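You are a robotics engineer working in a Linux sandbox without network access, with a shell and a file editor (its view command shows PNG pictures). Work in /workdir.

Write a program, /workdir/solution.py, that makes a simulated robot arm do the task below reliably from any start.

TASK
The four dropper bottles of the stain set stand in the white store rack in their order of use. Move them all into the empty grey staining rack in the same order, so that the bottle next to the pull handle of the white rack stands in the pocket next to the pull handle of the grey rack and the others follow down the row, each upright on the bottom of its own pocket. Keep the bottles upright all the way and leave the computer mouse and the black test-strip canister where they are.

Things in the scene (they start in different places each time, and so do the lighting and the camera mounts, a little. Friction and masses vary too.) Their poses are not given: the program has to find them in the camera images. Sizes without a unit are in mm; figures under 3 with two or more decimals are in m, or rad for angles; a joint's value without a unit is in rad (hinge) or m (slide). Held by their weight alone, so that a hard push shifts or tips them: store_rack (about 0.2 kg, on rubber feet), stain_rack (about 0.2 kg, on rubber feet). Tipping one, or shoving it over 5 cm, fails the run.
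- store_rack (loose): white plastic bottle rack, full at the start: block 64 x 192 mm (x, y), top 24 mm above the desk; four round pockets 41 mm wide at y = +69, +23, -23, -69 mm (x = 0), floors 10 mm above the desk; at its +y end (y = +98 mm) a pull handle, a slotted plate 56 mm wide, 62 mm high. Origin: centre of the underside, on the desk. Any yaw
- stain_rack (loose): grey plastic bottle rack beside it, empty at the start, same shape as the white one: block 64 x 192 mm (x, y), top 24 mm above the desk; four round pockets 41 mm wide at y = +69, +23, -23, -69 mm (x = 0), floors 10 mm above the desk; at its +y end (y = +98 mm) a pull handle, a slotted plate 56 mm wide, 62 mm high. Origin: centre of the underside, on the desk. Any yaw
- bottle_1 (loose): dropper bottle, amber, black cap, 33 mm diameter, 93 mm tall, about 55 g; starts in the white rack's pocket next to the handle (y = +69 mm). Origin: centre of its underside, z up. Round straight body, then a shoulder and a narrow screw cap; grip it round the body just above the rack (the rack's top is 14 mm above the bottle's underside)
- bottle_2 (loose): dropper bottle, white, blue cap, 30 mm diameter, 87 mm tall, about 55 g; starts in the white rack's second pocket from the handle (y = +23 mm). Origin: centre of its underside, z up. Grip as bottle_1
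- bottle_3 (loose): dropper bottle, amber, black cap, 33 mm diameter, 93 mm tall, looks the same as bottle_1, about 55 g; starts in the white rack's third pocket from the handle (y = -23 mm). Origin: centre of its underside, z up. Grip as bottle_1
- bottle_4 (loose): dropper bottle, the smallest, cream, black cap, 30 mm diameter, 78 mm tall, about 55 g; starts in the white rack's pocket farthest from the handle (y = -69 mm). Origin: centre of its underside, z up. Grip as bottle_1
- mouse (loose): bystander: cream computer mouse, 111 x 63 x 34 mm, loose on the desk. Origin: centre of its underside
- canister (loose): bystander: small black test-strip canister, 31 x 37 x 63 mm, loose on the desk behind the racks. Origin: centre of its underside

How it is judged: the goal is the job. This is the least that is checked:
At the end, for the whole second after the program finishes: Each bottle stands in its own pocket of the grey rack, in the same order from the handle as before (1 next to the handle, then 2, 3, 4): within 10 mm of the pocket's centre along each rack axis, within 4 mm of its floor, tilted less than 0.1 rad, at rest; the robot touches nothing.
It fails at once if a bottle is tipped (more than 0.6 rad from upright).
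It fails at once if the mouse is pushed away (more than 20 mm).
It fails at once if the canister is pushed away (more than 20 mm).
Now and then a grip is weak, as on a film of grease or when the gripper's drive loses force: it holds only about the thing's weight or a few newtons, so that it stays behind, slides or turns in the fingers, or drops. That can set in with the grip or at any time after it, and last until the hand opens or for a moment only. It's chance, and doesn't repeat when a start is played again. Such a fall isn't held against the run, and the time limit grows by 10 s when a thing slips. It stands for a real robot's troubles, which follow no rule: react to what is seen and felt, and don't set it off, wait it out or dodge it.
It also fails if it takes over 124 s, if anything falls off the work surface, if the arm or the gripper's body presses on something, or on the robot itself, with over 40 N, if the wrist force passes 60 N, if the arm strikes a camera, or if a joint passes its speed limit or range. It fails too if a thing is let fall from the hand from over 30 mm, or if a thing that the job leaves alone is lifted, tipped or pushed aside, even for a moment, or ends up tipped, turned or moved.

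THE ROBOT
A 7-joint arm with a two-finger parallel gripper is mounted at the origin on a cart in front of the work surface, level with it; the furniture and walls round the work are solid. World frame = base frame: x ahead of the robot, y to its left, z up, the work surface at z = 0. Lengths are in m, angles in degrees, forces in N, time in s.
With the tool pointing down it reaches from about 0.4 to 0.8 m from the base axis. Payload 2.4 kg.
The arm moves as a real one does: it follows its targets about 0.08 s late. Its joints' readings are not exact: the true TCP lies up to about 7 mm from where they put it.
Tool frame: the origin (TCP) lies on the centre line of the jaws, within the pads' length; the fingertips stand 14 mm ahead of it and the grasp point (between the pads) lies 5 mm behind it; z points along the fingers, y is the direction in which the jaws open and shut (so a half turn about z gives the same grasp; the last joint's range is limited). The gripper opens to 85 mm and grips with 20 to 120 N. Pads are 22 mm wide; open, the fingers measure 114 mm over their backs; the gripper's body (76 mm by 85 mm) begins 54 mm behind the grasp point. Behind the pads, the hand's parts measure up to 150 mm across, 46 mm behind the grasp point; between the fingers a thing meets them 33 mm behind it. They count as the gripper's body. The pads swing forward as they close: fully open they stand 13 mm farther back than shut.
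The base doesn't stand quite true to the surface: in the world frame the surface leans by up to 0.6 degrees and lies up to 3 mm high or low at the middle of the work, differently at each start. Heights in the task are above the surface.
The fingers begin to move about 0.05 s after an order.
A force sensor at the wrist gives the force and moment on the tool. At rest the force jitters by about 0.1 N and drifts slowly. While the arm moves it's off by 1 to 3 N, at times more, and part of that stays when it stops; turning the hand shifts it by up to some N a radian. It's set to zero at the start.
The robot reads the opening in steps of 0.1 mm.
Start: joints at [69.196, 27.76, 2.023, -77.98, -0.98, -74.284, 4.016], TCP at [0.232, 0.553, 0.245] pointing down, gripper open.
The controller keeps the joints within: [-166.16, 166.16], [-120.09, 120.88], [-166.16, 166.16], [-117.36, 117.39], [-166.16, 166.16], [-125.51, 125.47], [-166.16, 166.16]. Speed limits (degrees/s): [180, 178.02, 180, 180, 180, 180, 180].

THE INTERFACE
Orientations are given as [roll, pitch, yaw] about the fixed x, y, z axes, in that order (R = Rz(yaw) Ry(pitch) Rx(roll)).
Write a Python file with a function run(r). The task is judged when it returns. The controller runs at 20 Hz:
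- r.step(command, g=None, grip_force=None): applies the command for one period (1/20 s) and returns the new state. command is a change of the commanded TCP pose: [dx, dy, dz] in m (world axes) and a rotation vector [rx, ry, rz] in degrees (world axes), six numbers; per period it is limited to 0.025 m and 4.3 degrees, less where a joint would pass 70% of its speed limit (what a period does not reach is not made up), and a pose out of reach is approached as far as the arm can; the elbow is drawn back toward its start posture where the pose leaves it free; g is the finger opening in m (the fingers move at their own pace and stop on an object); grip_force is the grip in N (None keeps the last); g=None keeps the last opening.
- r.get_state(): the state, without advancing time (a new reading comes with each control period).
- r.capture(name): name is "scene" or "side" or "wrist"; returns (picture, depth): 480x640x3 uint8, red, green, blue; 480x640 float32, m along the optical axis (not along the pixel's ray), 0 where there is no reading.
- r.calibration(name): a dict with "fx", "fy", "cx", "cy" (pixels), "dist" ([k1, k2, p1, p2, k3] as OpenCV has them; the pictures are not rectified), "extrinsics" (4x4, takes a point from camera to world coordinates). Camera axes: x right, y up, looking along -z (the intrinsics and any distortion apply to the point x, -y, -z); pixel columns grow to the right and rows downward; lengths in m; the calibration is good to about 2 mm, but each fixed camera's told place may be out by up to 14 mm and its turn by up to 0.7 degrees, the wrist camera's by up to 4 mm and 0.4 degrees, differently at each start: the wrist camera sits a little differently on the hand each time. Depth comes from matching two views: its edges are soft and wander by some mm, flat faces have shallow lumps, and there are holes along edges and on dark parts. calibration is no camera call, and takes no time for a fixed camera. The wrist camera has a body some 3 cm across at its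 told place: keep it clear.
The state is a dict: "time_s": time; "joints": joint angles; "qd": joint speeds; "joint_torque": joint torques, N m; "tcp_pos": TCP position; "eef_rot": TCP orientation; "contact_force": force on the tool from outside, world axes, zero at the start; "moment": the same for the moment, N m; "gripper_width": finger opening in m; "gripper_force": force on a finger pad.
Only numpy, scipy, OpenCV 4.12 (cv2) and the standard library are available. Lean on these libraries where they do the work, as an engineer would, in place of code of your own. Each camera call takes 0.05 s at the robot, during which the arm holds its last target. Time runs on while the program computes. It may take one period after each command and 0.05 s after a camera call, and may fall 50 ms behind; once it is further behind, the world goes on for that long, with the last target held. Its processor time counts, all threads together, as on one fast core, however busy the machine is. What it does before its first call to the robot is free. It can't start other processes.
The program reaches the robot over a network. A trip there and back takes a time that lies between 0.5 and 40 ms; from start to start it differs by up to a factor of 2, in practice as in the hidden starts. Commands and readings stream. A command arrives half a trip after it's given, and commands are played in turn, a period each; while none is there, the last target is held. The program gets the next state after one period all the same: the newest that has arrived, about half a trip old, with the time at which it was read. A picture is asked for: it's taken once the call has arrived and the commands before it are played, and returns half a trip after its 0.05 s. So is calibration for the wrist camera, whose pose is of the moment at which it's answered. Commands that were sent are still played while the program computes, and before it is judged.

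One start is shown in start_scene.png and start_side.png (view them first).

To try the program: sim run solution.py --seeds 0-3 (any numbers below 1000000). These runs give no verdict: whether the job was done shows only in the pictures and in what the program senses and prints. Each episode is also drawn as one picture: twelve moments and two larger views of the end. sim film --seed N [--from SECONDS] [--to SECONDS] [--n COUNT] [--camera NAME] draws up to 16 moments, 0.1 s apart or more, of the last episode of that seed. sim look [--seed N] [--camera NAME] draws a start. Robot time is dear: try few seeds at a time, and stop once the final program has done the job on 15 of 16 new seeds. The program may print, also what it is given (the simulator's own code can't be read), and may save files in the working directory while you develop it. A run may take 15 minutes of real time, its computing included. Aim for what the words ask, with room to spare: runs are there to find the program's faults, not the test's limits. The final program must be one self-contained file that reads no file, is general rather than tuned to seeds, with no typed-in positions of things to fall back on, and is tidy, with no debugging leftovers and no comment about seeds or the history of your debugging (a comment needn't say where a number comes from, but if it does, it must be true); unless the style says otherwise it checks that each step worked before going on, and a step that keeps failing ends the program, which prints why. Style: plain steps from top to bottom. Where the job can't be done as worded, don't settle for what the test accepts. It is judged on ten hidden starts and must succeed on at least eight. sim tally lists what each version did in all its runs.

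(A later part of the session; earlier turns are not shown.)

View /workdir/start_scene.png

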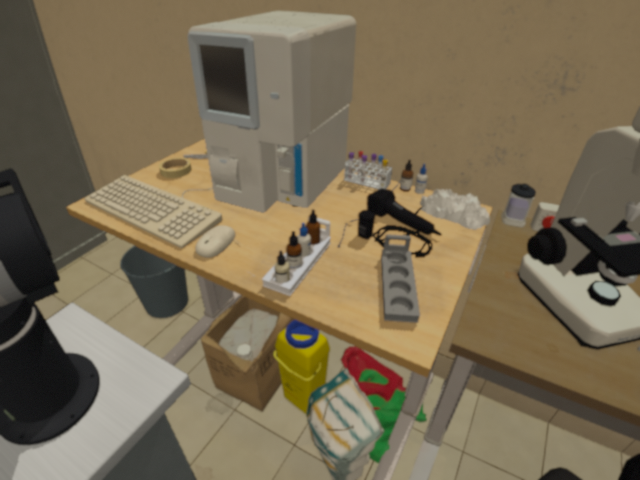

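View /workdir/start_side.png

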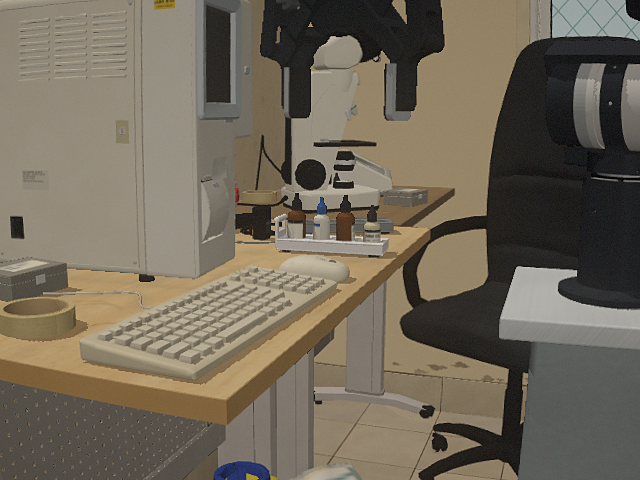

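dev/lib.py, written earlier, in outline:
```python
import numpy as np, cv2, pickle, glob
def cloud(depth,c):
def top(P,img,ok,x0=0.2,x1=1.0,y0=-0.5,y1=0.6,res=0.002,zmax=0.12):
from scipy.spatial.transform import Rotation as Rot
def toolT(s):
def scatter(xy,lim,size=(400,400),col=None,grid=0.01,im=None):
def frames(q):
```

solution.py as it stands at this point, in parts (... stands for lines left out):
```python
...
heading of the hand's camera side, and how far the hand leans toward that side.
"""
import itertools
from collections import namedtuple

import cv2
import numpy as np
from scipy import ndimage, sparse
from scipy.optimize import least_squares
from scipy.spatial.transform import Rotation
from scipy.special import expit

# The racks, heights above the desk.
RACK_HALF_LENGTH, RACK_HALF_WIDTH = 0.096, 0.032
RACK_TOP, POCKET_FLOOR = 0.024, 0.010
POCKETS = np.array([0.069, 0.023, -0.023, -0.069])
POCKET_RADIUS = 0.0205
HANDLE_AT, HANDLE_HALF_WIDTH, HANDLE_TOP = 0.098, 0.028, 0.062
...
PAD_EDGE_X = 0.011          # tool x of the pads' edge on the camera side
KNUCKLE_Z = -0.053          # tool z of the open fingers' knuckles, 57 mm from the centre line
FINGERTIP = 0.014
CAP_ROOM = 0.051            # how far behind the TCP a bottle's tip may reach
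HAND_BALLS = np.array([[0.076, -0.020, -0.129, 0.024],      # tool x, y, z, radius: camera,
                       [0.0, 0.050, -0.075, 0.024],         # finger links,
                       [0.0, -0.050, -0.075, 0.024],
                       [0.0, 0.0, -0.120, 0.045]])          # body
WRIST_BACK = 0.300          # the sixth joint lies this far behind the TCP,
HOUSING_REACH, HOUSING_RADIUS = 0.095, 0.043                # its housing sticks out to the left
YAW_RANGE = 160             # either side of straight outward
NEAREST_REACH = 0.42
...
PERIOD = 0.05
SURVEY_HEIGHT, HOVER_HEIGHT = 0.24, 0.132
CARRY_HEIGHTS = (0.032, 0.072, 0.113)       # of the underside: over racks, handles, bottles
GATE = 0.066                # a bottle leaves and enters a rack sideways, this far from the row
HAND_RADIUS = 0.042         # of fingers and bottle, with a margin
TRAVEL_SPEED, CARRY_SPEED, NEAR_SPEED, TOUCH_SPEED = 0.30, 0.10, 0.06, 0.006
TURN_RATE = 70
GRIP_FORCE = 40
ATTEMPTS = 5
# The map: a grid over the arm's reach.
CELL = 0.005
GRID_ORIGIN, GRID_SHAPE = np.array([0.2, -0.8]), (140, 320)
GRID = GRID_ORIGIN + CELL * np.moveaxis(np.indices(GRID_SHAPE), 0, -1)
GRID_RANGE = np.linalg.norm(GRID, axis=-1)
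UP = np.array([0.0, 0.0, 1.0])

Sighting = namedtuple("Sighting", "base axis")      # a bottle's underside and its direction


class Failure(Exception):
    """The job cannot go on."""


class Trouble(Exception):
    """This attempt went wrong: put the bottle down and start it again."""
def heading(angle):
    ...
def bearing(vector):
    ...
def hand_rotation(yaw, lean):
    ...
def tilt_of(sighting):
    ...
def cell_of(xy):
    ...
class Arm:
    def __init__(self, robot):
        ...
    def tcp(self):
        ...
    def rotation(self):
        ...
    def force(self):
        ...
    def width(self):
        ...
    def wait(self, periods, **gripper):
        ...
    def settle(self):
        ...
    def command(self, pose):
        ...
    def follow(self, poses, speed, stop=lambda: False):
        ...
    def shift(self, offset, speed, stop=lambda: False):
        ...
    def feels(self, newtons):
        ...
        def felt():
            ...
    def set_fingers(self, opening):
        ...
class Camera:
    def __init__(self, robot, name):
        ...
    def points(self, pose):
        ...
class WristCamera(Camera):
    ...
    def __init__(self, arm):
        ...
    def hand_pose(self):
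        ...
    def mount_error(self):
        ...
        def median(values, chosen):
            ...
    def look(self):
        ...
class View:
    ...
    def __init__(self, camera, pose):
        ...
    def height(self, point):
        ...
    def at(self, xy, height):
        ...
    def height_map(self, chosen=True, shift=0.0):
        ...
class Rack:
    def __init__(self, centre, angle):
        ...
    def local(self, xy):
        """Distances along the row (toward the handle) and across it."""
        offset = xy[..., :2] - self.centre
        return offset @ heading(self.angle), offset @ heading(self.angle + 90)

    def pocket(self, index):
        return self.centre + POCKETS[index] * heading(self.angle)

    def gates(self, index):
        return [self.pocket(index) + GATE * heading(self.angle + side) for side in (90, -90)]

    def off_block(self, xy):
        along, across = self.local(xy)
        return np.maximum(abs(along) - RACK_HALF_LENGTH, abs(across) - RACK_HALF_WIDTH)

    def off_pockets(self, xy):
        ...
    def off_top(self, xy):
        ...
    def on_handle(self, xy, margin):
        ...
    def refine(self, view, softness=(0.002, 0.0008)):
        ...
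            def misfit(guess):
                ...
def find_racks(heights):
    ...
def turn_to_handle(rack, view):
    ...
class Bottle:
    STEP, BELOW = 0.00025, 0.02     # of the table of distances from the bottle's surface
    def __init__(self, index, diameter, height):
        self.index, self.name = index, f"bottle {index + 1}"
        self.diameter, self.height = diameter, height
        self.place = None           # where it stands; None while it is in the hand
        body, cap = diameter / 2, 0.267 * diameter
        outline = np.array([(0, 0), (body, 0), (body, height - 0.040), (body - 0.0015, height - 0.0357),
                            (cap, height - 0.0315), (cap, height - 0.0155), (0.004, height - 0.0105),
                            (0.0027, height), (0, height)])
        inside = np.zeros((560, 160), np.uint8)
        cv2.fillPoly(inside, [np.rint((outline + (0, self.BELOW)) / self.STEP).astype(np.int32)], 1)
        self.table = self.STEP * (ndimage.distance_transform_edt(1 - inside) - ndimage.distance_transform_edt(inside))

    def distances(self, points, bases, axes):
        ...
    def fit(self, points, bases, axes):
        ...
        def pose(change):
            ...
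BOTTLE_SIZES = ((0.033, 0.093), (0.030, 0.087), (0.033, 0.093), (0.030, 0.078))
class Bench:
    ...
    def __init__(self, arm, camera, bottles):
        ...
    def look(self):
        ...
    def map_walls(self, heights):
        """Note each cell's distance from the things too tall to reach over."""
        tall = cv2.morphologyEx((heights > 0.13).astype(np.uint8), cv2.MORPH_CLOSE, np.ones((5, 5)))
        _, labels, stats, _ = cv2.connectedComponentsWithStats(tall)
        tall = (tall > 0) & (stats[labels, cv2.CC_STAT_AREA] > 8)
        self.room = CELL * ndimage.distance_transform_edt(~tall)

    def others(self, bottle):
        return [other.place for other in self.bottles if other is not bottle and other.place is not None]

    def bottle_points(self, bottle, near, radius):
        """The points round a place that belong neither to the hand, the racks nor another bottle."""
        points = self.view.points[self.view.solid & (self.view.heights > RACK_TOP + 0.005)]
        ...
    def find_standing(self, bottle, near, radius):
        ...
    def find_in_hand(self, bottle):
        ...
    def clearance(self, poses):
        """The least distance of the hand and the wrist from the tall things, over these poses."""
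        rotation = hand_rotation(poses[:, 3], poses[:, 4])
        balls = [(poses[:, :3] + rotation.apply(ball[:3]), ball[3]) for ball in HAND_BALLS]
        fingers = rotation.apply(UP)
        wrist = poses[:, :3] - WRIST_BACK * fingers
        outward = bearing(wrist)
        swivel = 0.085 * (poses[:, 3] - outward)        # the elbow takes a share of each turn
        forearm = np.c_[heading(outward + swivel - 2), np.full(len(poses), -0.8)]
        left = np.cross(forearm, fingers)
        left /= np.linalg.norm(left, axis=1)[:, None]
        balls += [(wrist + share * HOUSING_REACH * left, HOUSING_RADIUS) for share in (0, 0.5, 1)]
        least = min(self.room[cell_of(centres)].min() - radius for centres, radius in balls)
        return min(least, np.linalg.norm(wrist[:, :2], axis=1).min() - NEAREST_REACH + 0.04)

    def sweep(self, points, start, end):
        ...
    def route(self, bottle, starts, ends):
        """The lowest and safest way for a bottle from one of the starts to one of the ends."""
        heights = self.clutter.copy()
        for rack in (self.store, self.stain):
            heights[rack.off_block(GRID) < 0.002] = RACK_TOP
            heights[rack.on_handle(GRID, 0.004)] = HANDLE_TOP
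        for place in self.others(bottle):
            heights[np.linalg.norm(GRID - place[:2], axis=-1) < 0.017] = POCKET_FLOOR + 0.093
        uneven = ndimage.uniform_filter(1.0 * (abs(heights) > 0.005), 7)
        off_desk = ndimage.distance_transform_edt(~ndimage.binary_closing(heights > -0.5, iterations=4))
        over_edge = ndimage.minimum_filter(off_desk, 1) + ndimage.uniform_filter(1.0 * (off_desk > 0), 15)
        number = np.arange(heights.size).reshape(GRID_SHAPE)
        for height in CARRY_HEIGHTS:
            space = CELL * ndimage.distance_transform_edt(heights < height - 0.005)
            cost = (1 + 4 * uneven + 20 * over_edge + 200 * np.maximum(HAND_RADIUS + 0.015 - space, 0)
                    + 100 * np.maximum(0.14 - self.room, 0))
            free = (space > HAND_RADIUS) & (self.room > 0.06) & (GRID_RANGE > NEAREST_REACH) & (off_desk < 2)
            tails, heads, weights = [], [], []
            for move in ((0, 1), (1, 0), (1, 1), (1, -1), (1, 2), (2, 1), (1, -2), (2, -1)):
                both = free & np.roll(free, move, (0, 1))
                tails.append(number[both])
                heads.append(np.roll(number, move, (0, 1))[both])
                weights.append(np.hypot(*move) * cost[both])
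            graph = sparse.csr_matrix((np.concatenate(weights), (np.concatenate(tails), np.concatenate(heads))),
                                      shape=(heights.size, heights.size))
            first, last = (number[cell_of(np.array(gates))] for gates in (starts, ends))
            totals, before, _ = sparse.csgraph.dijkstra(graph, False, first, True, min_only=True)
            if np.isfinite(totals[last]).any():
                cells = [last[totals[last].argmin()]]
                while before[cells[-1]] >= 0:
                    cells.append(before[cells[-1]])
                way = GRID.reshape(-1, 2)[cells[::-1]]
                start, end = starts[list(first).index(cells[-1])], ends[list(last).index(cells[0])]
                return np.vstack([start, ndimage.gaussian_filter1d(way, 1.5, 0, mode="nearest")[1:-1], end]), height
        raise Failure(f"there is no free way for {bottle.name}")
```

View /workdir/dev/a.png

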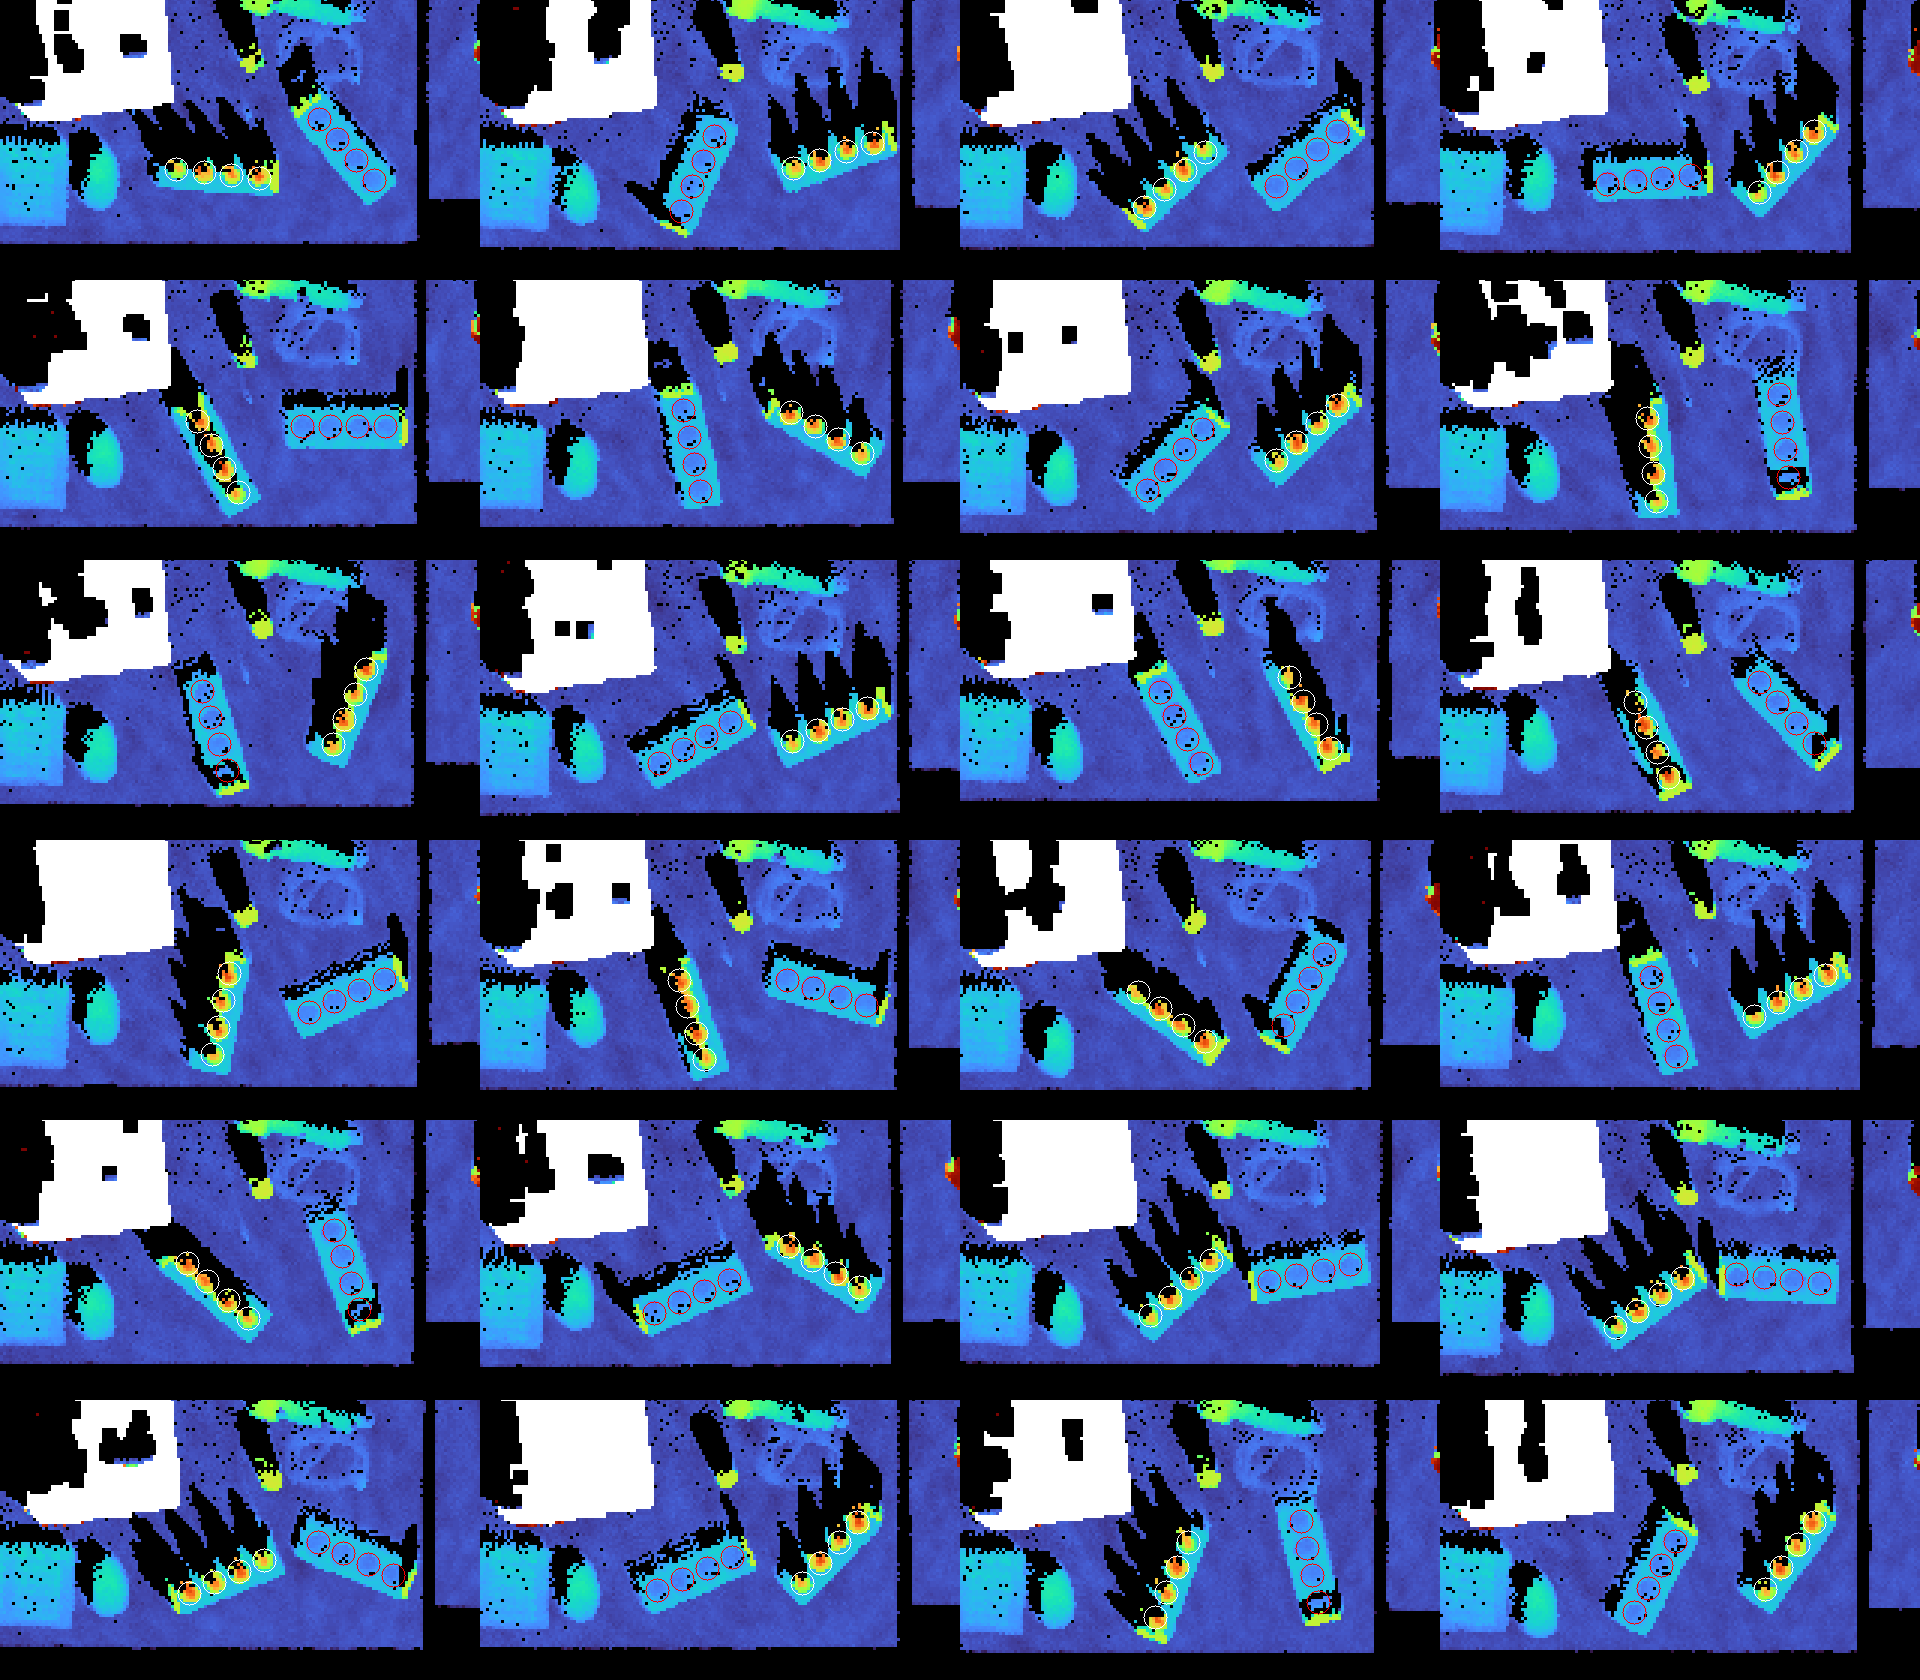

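```bash
cd /workdir; python3 - <<'E'
s=open('solution.py').read()
s=s.replace('''        off_desk = ndimage.distance_transform_edt(~ndimage.binary_closing(heights > -0.5, iterations=4))
        over_edge = ndimage.minimum_filter(off_desk, 1) + ndimage.uniform_filter(1.0 * (off_desk > 0), 15)
''','''        desk = ndimage.binary_fill_holes(ndimage.binary_closing(heights > -0.5, iterations=2))
        to_edge = CELL * ndimage.distance_transform_edt(desk)
''')
s=s.replace('''            cost = (1 + 4 * uneven + 20 * over_edge + 200 * np.maximum(HAND_RADIUS + 0.015 - space, 0)
                    + 100 * np.maximum(0.14 - self.room, 0))
            free = (space > HAND_RADIUS) & (self.room > 0.06) & (GRID_RANGE > NEAREST_REACH) & (off_desk < 2)
''','''            cost = (1 + 4 * uneven + 200 * np.maximum(HAND_RADIUS + 0.015 - space, 0)
                    + 100 * np.maximum(0.06 - to_edge, 0) + 100 * np.maximum(0.14 - self.room, 0))
            free = (space > HAND_RADIUS) & (to_edge > 0.015) & (self.room > 0.06) & (GRID_RANGE > NEAREST_REACH)
''')
s=s.replace('''    def gates(self, index):
        return [self.pocket(index) + GATE * heading(self.angle + side) for side in (90, -90)]
''','''    def gates(self, xy):
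        """The places on both sides of the rack, abreast of a point on it."""
        on_row = self.centre + self.local(xy)[0] * heading(self.angle)
        return [on_row + GATE * heading(self.angle + side) for side in (90, -90)]

    def yaws(self, xy):
        """The hand's yaws at a point that set the jaws across the row."""
        yaws = self.angle + 180 * np.arange(-3, 3)
        return yaws[abs(yaws - bearing(xy)) < YAW_RANGE]
''')
s=s.replace('''        least = min(self.room[cell_of(centres)].min() - radius for centres, radius in balls)
        return min(least, np.linalg.norm(wrist[:, :2], axis=1).min() - NEAREST_REACH + 0.04)
''','''        return min(self.room[cell_of(centres)].min() - radius for centres, radius in balls)
''')
s=s.replace('''    def others(self, bottle):''','''    def nearest_rack(self, xy):
        return min(self.store, self.stain, key=lambda rack: rack.off_block(xy))

    def others(self, bottle):''')
s=s.replace('''from scipy import ndimage, sparse
from scipy.optimize import least_squares
''','''from scipy import ndimage
from scipy.optimize import least_squares
from scipy.sparse import csgraph, csr_matrix
''').replace('sparse.csr_matrix','csr_matrix').replace('sparse.csgraph','csgraph').replace('''                                      shape=(heights.size''','''                               shape=(heights.size''')
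s=s.replace('''Sighting = namedtuple("Sighting", "base axis")      # a bottle's underside and its direction
''','''Sighting = namedtuple("Sighting", "base axis")      # a bottle's underside and its direction
Plan = namedtuple("Plan", "way height grip pick place")     # pick and place: (yaw, lean)
''')
s+='''

# ---------------------------------------------------------------- the steps

def survey(bench, scene):
    """Find the racks from afar, swing the hand over them, and measure them from there."""
    arm = bench.arm
    for _ in range(ATTEMPTS):
        overview = View(scene, scene.told_pose)
        along_arm = heading(bearing(arm.tcp) + 90).astype(np.float32)
        not_robot = abs(overview.points[..., :2] @ along_arm) > 0.2
        heights = overview.height_map(not_robot)
        rough = find_racks(heights)
        if rough:
            break
    else:
        raise Failure("the scene camera does not show the two racks")
    bench.map_walls(heights)

    middle = (rough[0].centre + rough[1].centre) / 2
    yaw = (bearing(rough[0].centre - rough[1].centre) - bearing(middle)) % 180 - 90 + bearing(middle)
    lookout = middle - 0.035 * heading(yaw)
    share = np.linspace(0, 1, 40)
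    reach = (0.4 + (np.linalg.norm(arm.tcp[:2]) - 0.4) * (1 - share) ** 6
             + (np.linalg.norm(lookout) - 0.4) * share ** 6)
    swing = np.linspace([*arm.pose[2:], bearing(arm.tcp)], [SURVEY_HEIGHT, yaw, 0, bearing(lookout)], len(share))
    swing = np.c_[reach[:, None] * heading(swing[:, 3]), swing[:, :3]]
    print("SWING", bench.clearance(swing))
    if bench.clearance(swing) < 0.02 or not arm.follow(swing, TRAVEL_SPEED, arm.feels(12)):
        raise Failure("the way to the racks is blocked")

    for _ in range(ATTEMPTS):
        view = bench.look()
        close = view.height_map(view.heights < 0.13)
        racks = find_racks(close)
        if racks and all(rack.refine(view, (0.004, 0.002, 0.0008)) and turn_to_handle(rack, view) for rack in racks):
            break
    else:
        raise Failure("the wrist camera cannot make out the racks and their handles")
    bench.store, bench.stain = racks

    # The racks, seen by both cameras, show how far the scene camera is out.
    heights = overview.height_map(not_robot, (racks[0].centre + racks[1].centre) / 2 - middle)
    bench.map_walls(heights)
    bench.clutter = np.where(close > -0.5, close, heights)
    for rack in racks:
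        bench.clutter[rack.off_block(GRID) < 0.012] = 0
    for bottle in bench.bottles:
        bottle.place = view.at(bench.store.pocket(bottle.index), POCKET_FLOOR)


def order_of_work(bench):
    """End to end, so that the pocket nearest to the tall things has no neighbour when the hand is there."""
    def room(rack, index):
        return bench.room[cell_of(rack.pocket(index))]
    forward = min(room(bench.stain, 0), room(bench.store, 3)) < min(room(bench.stain, 3), room(bench.store, 0))
    return bench.bottles if forward else bench.bottles[::-1]


def make_plan(bench, bottle):
    """Choose the bottle's way, and the yaws and the lean that keep hand and wrist clear along it."""
    start, goal = bottle.place[:2], bench.stain.pocket(bottle.index)
    rack = bench.nearest_rack(start)
    grip = max(bottle.height - CAP_ROOM, 0.035)
    if rack.off_block(start) < 0:
        starts = rack.gates(start)
    else:
        starts = [start, *(start + 0.025 * heading(np.arange(0, 360, 45)))]
        grip = max(grip, RACK_TOP + FINGERTIP + 0.005)
    way, height = bench.route(bottle, starts, bench.stain.gates(goal))
    points = bench.view.at(np.vstack([np.linspace(start, way[0], 8), way, np.linspace(way[-1], goal, 8)]), height + grip)

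    def poses_of(pick, place):
        return np.vstack([[[*point, *pick] for point in points[:8]], bench.sweep(points[8:-8], pick, place),
                          [[*point, *place] for point in points[-8:]]])

    def cost(pick, place):
        total = 10000 * max(0.035 - bench.clearance(poses_of(pick, place)), 0) + 3 * abs(pick[1])
        total += 0.2 * abs(place[0] - pick[0]) + 0.1 * abs(pick[0] - bench.arm.pose[3])
        for xy, (yaw, lean) in ((start, pick), (goal, place)):
            wrist = xy + WRIST_BACK * np.sin(np.radians(lean)) * heading(yaw)
            total += 10000 * max(NEAREST_REACH - np.linalg.norm(wrist), 0)
            for other in bench.others(bottle):
                if np.linalg.norm(other[:2] - xy) < 0.06:
                    on_camera_side = (other[:2] - xy) @ heading(yaw) > 0
                    total += 10 * on_camera_side + 30 * max(lean if on_camera_side else -lean, 0)
        return total

    pick, place = min((((first, lean), (last, lean)) for first in rack.yaws(start) for last in bench.stain.yaws(goal)
                       for lean in range(-20, 21, 4)), key=lambda pair: cost(*pair))
    clearance = bench.clearance(poses_of(pick, place))
    print("PLAN", bottle.name, np.round(pick), np.round(place), height, round(clearance, 3), len(way))
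    if clearance < 0.01:
        raise Failure(f"the hand has no room to move {bottle.name}")
    return Plan(way, height, grip, pick, place)


def hover_over(bench, xy, posture):
    """Take the empty hand to above a place, by way of the open ground between the racks if it has to turn."""
    arm = bench.arm
    target = bench.view.at(xy, HOVER_HEIGHT)
    middle = bench.view.at((bench.store.centre + bench.stain.centre) / 2, HOVER_HEIGHT)
    for via in ((arm.pose[:3] + target) / 2, middle):
        points = np.vstack([np.linspace(arm.pose[:3], via, 20)[:-1], np.linspace(via, target, 20)])
        poses = bench.sweep(points, arm.pose[3:], posture)
        if bench.clearance(poses) > min(0.03, bench.clearance(poses[[0, -1]]) - 0.005):
            break
    print("HOVER", round(bench.clearance(poses), 3))
    if bench.clearance(poses) < 0.005 or not arm.follow(poses, TRAVEL_SPEED, arm.feels(12)):
        raise Failure("the empty hand's way is blocked")


def locate(bench, bottle, near):
    """Measure where the bottle stands, looking farther round the place if it is not right there."""
    for radius in (0.008, 0.008, 0.048):
        bench.look()
        seen = bench.find_standing(bottle, near, radius)
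        if seen:
            bottle.place = seen.base
            return seen
    raise Failure(f"{bottle.name} is not standing where it was left")


def pick_up(bench, bottle, plan):
    arm = bench.arm
    arm.wait(1, g=bottle.diameter + 0.02)
    hover_over(bench, bottle.place, plan.pick)
    seen = locate(bench, bottle, bottle.place)
    grasp = seen.base + plan.grip * seen.axis
    arm.shift(np.r_[grasp[:2] - arm.tcp[:2], 0], NEAR_SPEED)
    if not (arm.shift(grasp + 0.012 * UP - arm.tcp, NEAR_SPEED, arm.feels(5))
            and arm.shift(grasp - arm.tcp, 0.02, arm.feels(4))):
        raise Trouble("the hand touched something on its way down")
    arm.set_fingers(bottle.diameter - 0.004)
    print("GRIP", arm.width, arm.state["gripper_force"], arm.force.round(1))
    if abs(arm.width - bottle.diameter) > 0.0025:
        raise Trouble(f"the fingers closed to {1000 * arm.width:.1f} mm")
    if not arm.shift((plan.height - bench.view.height(seen.base)) * UP, NEAR_SPEED, arm.feels(8)):
        raise Trouble("it caught on the way up")
    return check_hold(bench, bottle, plan)


def check_hold(bench, bottle, plan):
    """See that the bottle still hangs in the fingers as it was gripped."""
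    for _ in range(2):
        bench.look()
        seen = bench.find_in_hand(bottle)
        if seen:
            break
    else:
        raise Trouble("it is not in the hand")
    slid = bench.arm.tcp[2] - seen.base[2] - plan.grip
    print("HOLD", round(bench.arm.state["time_s"], 1), (1000 * (seen.base - bench.arm.tcp + plan.grip * UP)).round(1), round(tilt_of(seen), 1), round(1000 * bench.view.height(seen.base), 1))
    if slid > 0.004 or tilt_of(seen) > 4:
        raise Trouble(f"it slid {1000 * slid:.0f} mm and turned {tilt_of(seen):.0f} degrees in the fingers")
    return seen


def carry_along(bench, poses, speed):
    """Move the held bottle, stopping at once if the grip gives way or something is struck."""
    arm = bench.arm
    width, struck = arm.width, arm.feels(6)
    if not arm.follow(poses, speed, lambda: struck() or arm.width < width - 0.0015):
        raise Trouble("it slipped out" if arm.width < width - 0.0015 else "it struck something")


def carry(bench, bottle, plan, seen):
    """Out of the rack sideways, over the desk, and to the side of the bottle's new pocket."""
    hang = bench.arm.tcp[2] - seen.base[2]
    carry_along(bench, bench.sweep(bench.view.at(plan.way, plan.height + hang), plan.pick, plan.place), CARRY_SPEED)


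def line_up(bench, bottle, plan):
    """Bring the bottle's underside over the middle of its pocket; both are seen in one picture."""
    for _ in range(ATTEMPTS):
        seen = check_hold(bench, bottle, plan)
        measured = bench.stain.refine(bench.view)
        error = bench.view.at(bench.stain.pocket(bottle.index), plan.height) - seen.base
        print("LINE", measured, (1000 * error).round(1), bench.stain.centre.round(4), round(bench.stain.angle, 2))
        if measured and np.linalg.norm(error[:2]) < 0.0012:
            return seen
        carry_along(bench, [bench.arm.pose + np.r_[error, 0, 0]], NEAR_SPEED)
    raise Trouble("it could not be lined up with its pocket")


def lower(arm, distance):
    """Go down until the bottle is felt to stand. Returns False if that was too soon."""
    start = arm.tcp[2]
    if distance < 0.003 or arm.shift((0.0025 - distance) * UP, 0.02, arm.feels(3)):
        arm.shift((start - distance - 0.002 - arm.tcp[2]) * UP, TOUCH_SPEED, arm.feels(1.5))
    print("LOWER", round(1000 * (start - arm.tcp[2] - distance), 1), arm.force.round(1))
    return start - arm.tcp[2] > distance - 0.004


def set_in_pocket(bench, bottle, plan):
    seen = line_up(bench, bottle, plan)
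    if not lower(bench.arm, bench.view.height(seen.base) - POCKET_FLOOR):
        bench.arm.shift(0.005 * UP, 0.02)
        raise Trouble("it met something above the pocket's floor")
    bottle.place = bench.view.at(bench.stain.pocket(bottle.index), POCKET_FLOOR)


def put_down(bench, bottle):
    """After trouble: see that the bottle stands upright on the desk or in a pocket before letting go."""
    arm = bench.arm
    for _ in range(ATTEMPTS):
        bench.look()
        seen = bench.find_in_hand(bottle) or bench.find_standing(bottle, arm.tcp, 0.04)
        gripped = arm.width > bottle.diameter - 0.003
        if not seen:
            if gripped:
                continue
            bottle.place = bench.view.at(arm.tcp, 0)
            return
        bottle.place = seen.base
        spot, floor = resting_place(bench, bottle, seen.base)
        gap = bench.view.height(seen.base) - floor
        print("PUT", gripped, (1000 * (spot - seen.base[:2])).round(1), round(1000 * gap, 1), round(tilt_of(seen), 1))
        if gap < 0.004 and tilt_of(seen) < 8:
            return
        upright = Rotation.align_vectors([UP], [seen.axis])[0]
        tcp = np.r_[spot, seen.base[2]] + upright.apply(arm.tcp - seen.base)
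        lean = arm.pose[4] - np.degrees(np.arcsin(seen.axis[:2] @ heading(arm.pose[3])))
        if np.linalg.norm(tcp - arm.tcp) > 0.002:
            arm.follow([[*tcp, arm.pose[3], np.clip(lean, -25, 25)]], 0.03, arm.feels(6))
        elif gripped:
            lower(arm, gap)
        else:
            return
    if arm.width > bottle.diameter - 0.003:
        raise Failure(f"{bottle.name} is in the hand and cannot be put down safely")


def resting_place(bench, bottle, base):
    """The nearest place where the bottle can stand, and its height above the desk."""
    rack, xy = bench.nearest_rack(base), base[:2]
    pocket = min((rack.pocket(index) for index in range(4)), key=lambda place: np.linalg.norm(place - xy))
    taken = any(np.linalg.norm(other[:2] - pocket) < 0.02 for other in bench.others(bottle))
    if np.linalg.norm(pocket - xy) < RACK_HALF_WIDTH and not taken:
        return pocket, POCKET_FLOOR
    if rack.off_block(xy) < bottle.diameter / 2 + 0.004 and bench.view.height(base) > 0.004:
        along, across = rack.local(xy)
        if abs(along) > RACK_HALF_LENGTH:
            return xy + 0.02 * np.sign(along) * heading(rack.angle), 0
        return min(rack.gates(xy), key=lambda gate: np.linalg.norm(gate - xy)), 0
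    return xy, 0


def let_go(bench, bottle):
    arm = bench.arm
    arm.set_fingers(bottle.diameter + 0.02)
    if not arm.shift((HOVER_HEIGHT - bench.view.height(arm.tcp)) * UP, CARRY_SPEED, arm.feels(8)):
        raise Failure(f"the hand caught on something when leaving {bottle.name}")


def is_seated(bench, bottle):
    """Whether the bottle stands upright on the floor of its own pocket in the staining rack."""
    seen = locate(bench, bottle, bottle.place)
    if bench.nearest_rack(seen.base) is bench.stain:
        bench.stain.refine(bench.view)
    off = np.linalg.norm(seen.base[:2] - bench.stain.pocket(bottle.index))
    above = bench.view.height(seen.base) - POCKET_FLOOR
    print(f"{bench.arm.state['time_s']:5.1f} s  {bottle.name} stands {1000 * off:.1f} mm from its pocket's centre, "
          f"{1000 * above:.1f} mm above its floor, tilted {tilt_of(seen):.1f} degrees")
    return off < 0.008 and abs(above) < 0.003 and tilt_of(seen) < 4


def transfer(bench, bottle):
    for _ in range(ATTEMPTS):
        plan = make_plan(bench, bottle)
        try:
            seen = pick_up(bench, bottle, plan)
            carry(bench, bottle, plan, seen)
            set_in_pocket(bench, bottle, plan)
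        except Trouble as trouble:
            print(f"{bench.arm.state['time_s']:5.1f} s  trouble with {bottle.name}: {trouble}")
            put_down(bench, bottle)
        let_go(bench, bottle)
        if is_seated(bench, bottle):
            return
    raise Failure(f"{bottle.name} is not in its pocket after {ATTEMPTS} attempts")


def run(r):
    bottles = [Bottle(index, *size) for index, size in enumerate(BOTTLE_SIZES)]
    try:
        arm = Arm(r)
        bench = Bench(arm, WristCamera(arm), bottles)
        survey(bench, Camera(r, "scene"))
        for bottle in order_of_work(bench):
            transfer(bench, bottle)
        print("Done: all four bottles stand in the staining rack.")
    except Failure as failure:
        print(f"Stopped: {failure}.")
'''
s=s.replace("# where it stands; None while it is in the hand","# where it was last seen standing")
s=s.replace("if other is not bottle and other.place is not None]","if other is not bottle]")
open('solution.py','w').write(s)
E
cd dev; cat > off1.py <<'E'
from lib import *
import sys,time;sys.path.insert(0,'..')
import solution as S
class Fake:
    def __init__(s,d): s.d=d
    def calibration(s,n): return s.d[n][1]
    def capture(s,n): return s.d[n][0]
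class A: pose=np.array([0.46,-0.27,0.24,0,0])
ims=[]
bottles=[S.Bottle(i,*z) for i,z in enumerate(S.BOTTLE_SIZES)]
for f in sorted(glob.glob('p0_*.pkl')):
    d=pickle.load(open(f,'rb'))
    cam=S.Camera(Fake(d),'scene');v=S.View(cam,cam.told_pose);H=v.height_map()
    racks=S.find_racks(H);[S.turn_to_handle(k,v) for k in racks]
    b=S.Bench(A(),None,bottles);b.map_walls(H);b.view=v;b.store,b.stain=racks;b.clutter=H.copy()
    for rk in racks: b.clutter[rk.off_block(S.GRID)<0.012]=0
    for o in bottles:o.place=v.at(b.store.pocket(o.index),0.01)
    im=cv2.applyColorMap(np.clip((H+0.01)/0.13*255,0,255).astype(np.uint8),cv2.COLORMAP_TURBO);im[H<-0.5]=0;im[b.room==0]=255
    im=cv2.resize(im,None,fx=3,fy=3,interpolation=0)
    for o,c in zip(S.order_of_work(b),((255,255,255),(0,255,255),(0,128,255),(0,0,255))):
        t=time.process_time()
        try: p=S.make_plan(b,o)
        except S.Failure as e: print('FAIL',e);continue
        w=np.vstack([o.place[:2],p.way,b.stain.pocket(o.index)])
        cv2.polylines(im,[((w-S.GRID_ORIGIN)/S.CELL*3+1)[:,::-1].astype(np.int32)],False,c,1)
        o.place=v.at(b.stain.pocket(o.index),0.01);b.arm.pose=np.r_[o.place,p.place]
    print('t',time.process_time()-t)
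    ims.append(im[60:340,120:600][::-1,::-1])
cv2.imwrite('a.png',np.vstack([np.hstack(ims[i:i+4]) for i in range(0,24,4)]))
E
python3 off1.py | grep -v -e SCORES -e HANDLE
```

View /workdir/dev/a.png

```text
PLAN bottle 1 [-96   0] [-138    0] 0.032 0.056 42
PLAN bottle 2 [-96   4] [-138    4] 0.032 0.038 36
PLAN bottle 3 [84  0] [42  0] 0.032 0.047 38
PLAN bottle 4 [84  0] [42  0] 0.032 0.042 53
t 0.030591919999999995
PLAN bottle 4 [-72 -12] [-24 -12] 0.032 0.021 12
PLAN bottle 3 [-72  -8] [-24  -8] 0.032 0.047 26
PLAN bottle 2 [-72   0] [-24   0] 0.032 0.047 39
PLAN bottle 1 [-72   0] [-24   0] 0.032 0.087 45
t 0.020039259999999892
PLAN bottle 1 [132   4] [-48   4] 0.032 -0.029 53
FAIL the hand has no room to move bottle 1
PLAN bottle 2 [-48   0] [-48   0] 0.032 0.052 31
PLAN bottle 3 [-48  -4] [-48  -4] 0.032 0.039 19
PLAN bottle 4 [-48 -12] [-48 -12] 0.032 0.039 9
t 0.018567910000000243
FAIL there is no free way for bottle 4
PLAN bottle 3 [-42   0] [96  0] 0.032 -0.028 31
FAIL the hand has no room to move bottle 3
PLAN bottle 2 [-42  12] [-84  12] 0.032 0.032 29
PLAN bottle 1 [-42   8] [-84   8] 0.032 0.057 28
t 0.01833733999999998
PLAN bottle 4 [30  0] [90  0] 0.032 0.089 9
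PLAN bottle 3 [-150    0] [-90   0] 0.032 0.035 19
PLAN bottle 2 [-150   12] [-90  12] 0.032 0.046 34
PLAN bottle 1 [-150   20] [-90  20] 0.032 0.044 45
t 0.02836887999999993
PLAN bottle 1 [60 16] [-168   16] 0.032 0.015 19
PLAN bottle 2 [-120  -12] [ 12 -12] 0.032 0.036 18
PLAN bottle 3 [60  0] [12  0] 0.032 0.047 24
PLAN bottle 4 [-120    0] [-168    0] 0.032 0.075 32
t 0.027339910000000245
PLAN bottle 1 [-48  12] [-42  12] 0.032 0.037 43
PLAN bottle 2 [-48   0] [138   0] 0.032 0.037 33
PLAN bottle 3 [-48   0] [-42   0] 0.032 0.043 38
PLAN bottle 4 [-48   0] [-42   0] 0.072 -0.043 43
FAIL the hand has no room to move bottle 4
t 0.02522593999999989
PLAN bottle 4 [6 0] [6 0] 0.032 0.069 19
PLAN bottle 3 [-174    0] [-174    0] 0.032 0.038 15
PLAN bottle 2 [-174   12] [-174   12] 0.032 0.047 15
PLAN bottle 1 [-174   20] [-174   20] 0.032 0.039 21
t 0.02710378999999996
PLAN bottle 4 [-24 -20] [ 18 -20] 0.032 0.015 17
PLAN bottle 3 [-24 -12] [ 18 -12] 0.032 0.04 20
PLAN bottle 2 [-24   0] [18  0] 0.032 0.047 21
PLAN bottle 1 [-24   0] [18  0] 0.032 0.073 28
t 0.020720790000000378
PLAN bottle 4 [114   0] [120   0] 0.032 0.021 58
PLAN bottle 3 [114   0] [120   0] 0.032 0.065 40
PLAN bottle 2 [114   0] [120   0] 0.032 0.041 34
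PLAN bottle 1 [114  -8] [120  -8] 0.032 0.035 31
t 0.025731569999999593
PLAN bottle 1 [-150   20] [-150   20] 0.032 0.042 33
PLAN bottle 2 [-150   12] [-150   12] 0.032 0.043 18
PLAN bottle 3 [-150    4] [-150    4] 0.032 0.049 15
PLAN bottle 4 [-150    0] [-150    0] 0.032 0.076 9
t 0.02392962999999959
PLAN bottle 1 [24  0] [42  0] 0.032 0.087 22
PLAN bottle 2 [24  0] [42  0] 0.032 0.046 21
PLAN bottle 3 [-156   12] [42 12] 0.032 0.044 17
PLAN bottle 4 [-156   16] [42 16] 0.032 0.012 17
t 0.026610729999999805
PLAN bottle 4 [-12   0] [-66   0] 0.032 0.093 24
PLAN bottle 3 [-12   0] [-66   0] 0.032 0.055 22
PLAN bottle 2 [-12  -8] [114  -8] 0.032 0.047 21
PLAN bottle 1 [-12 -16] [114 -16] 0.032 0.042 21
t 0.017956030000000567
PLAN bottle 4 [18  0] [72  0] 0.032 0.092 11
PLAN bottle 3 [-162    0] [-108    0] 0.032 0.038 22
PLAN bottle 2 [-162   12] [-108   12] 0.032 0.049 24
PLAN bottle 1 [-162   20] [-108   20] 0.032 0.041 38
t 0.0266169000000005
PLAN bottle 1 [-126    0] [-30   0] 0.032 0.06 7
PLAN bottle 2 [-126    4] [-30   4] 0.032 0.038 16
PLAN bottle 3 [-126   12] [-30  12] 0.032 0.035 25
PLAN bottle 4 [-126   20] [-30  20] 0.032 0.035 29
t 0.01887591999999927
PLAN bottle 1 [-60  20] [-162   20] 0.032 0.042 49
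PLAN bottle 2 [-60  12] [-162   12] 0.032 0.046 36
PLAN bottle 3 [-60   0] [-162    0] 0.032 0.036 26
PLAN bottle 4 [-60   0] [-162    0] 0.032 0.08 17
t 0.024571320000000618
PLAN bottle 4 [-132    0] [-162    0] 0.032 0.067 9
PLAN bottle 3 [-132    4] [-162    4] 0.032 0.042 18
PLAN bottle 2 [-132   12] [-162   12] 0.032 0.038 17
PLAN bottle 1 [-132   20] [-162   20] 0.032 0.038 32
t 0.02673119000000046
PLAN bottle 1 [60 12] [114  12] 0.032 0.016 36
PLAN bottle 2 [60  0] [114   0] 0.032 0.067 20
PLAN bottle 3 [60  0] [114   0] 0.032 0.05 26
PLAN bottle 4 [60  0] [114   0] 0.032 0.04 30
t 0.025908030000000082
PLAN bottle 4 [132   0] [102   0] 0.032 0.09 45
PLAN bottle 3 [132   0] [102   0] 0.032 0.062 36
PLAN bottle 2 [132   4] [102   4] 0.032 0.049 21
PLAN bottle 1 [132 -20] [-78 -20] 0.032 0.027 40
t 0.027419710000000208
PLAN bottle 4 [126   0] [84  0] 0.072 -0.038 59
FAIL the hand has no room to move bottle 4
PLAN bottle 3 [-54   0] [-96   0] 0.032 0.047 36
PLAN bottle 2 [126   0] [84  0] 0.032 0.042 24
PLAN bottle 1 [126   4] [84  4] 0.032 0.035 11
t 0.024827129999998476
PLAN bottle 4 [-66   4] [-114    4] 0.032 0.047 7
PLAN bottle 3 [-66  12] [-114   12] 0.032 0.047 18
PLAN bottle 2 [-66   0] [-114    0] 0.032 0.038 38
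PLAN bottle 1 [-66 -12] [ 66 -12] 0.032 0.016 64
t 0.02952608000000012
PLAN bottle 4 [-42 -12] [-66 -12] 0.032 0.011 75
PLAN bottle 3 [-42   0] [-66   0] 0.032 0.037 46
PLAN bottle 2 [-42   0] [114   0] 0.032 0.037 43
PLAN bottle 1 [-42   8] [-66   8] 0.032 0.053 42
t 0.01797101000000012
PLAN bottle 1 [-24   0] [12  0] 0.113 0.046 46
PLAN bottle 2 [-24   0] [12  0] 0.032 0.048 16
PLAN bottle 3 [-24  -8] [-168   -8] 0.032 0.033 10
PLAN bottle 4 [-24  20] [12 20] 0.032 0.011 11
t 0.018192779999999686
PLAN bottle 1 [-36  20] [-30  20] 0.032 0.027 28
PLAN bottle 2 [-36  -4] [-30  -4] 0.032 0.03 26
PLAN bottle 3 [-36   0] [-30   0] 0.032 0.047 25
PLAN bottle 4 [-36   0] [-30   0] 0.113 0.036 29
t 0.025238390000000166
```

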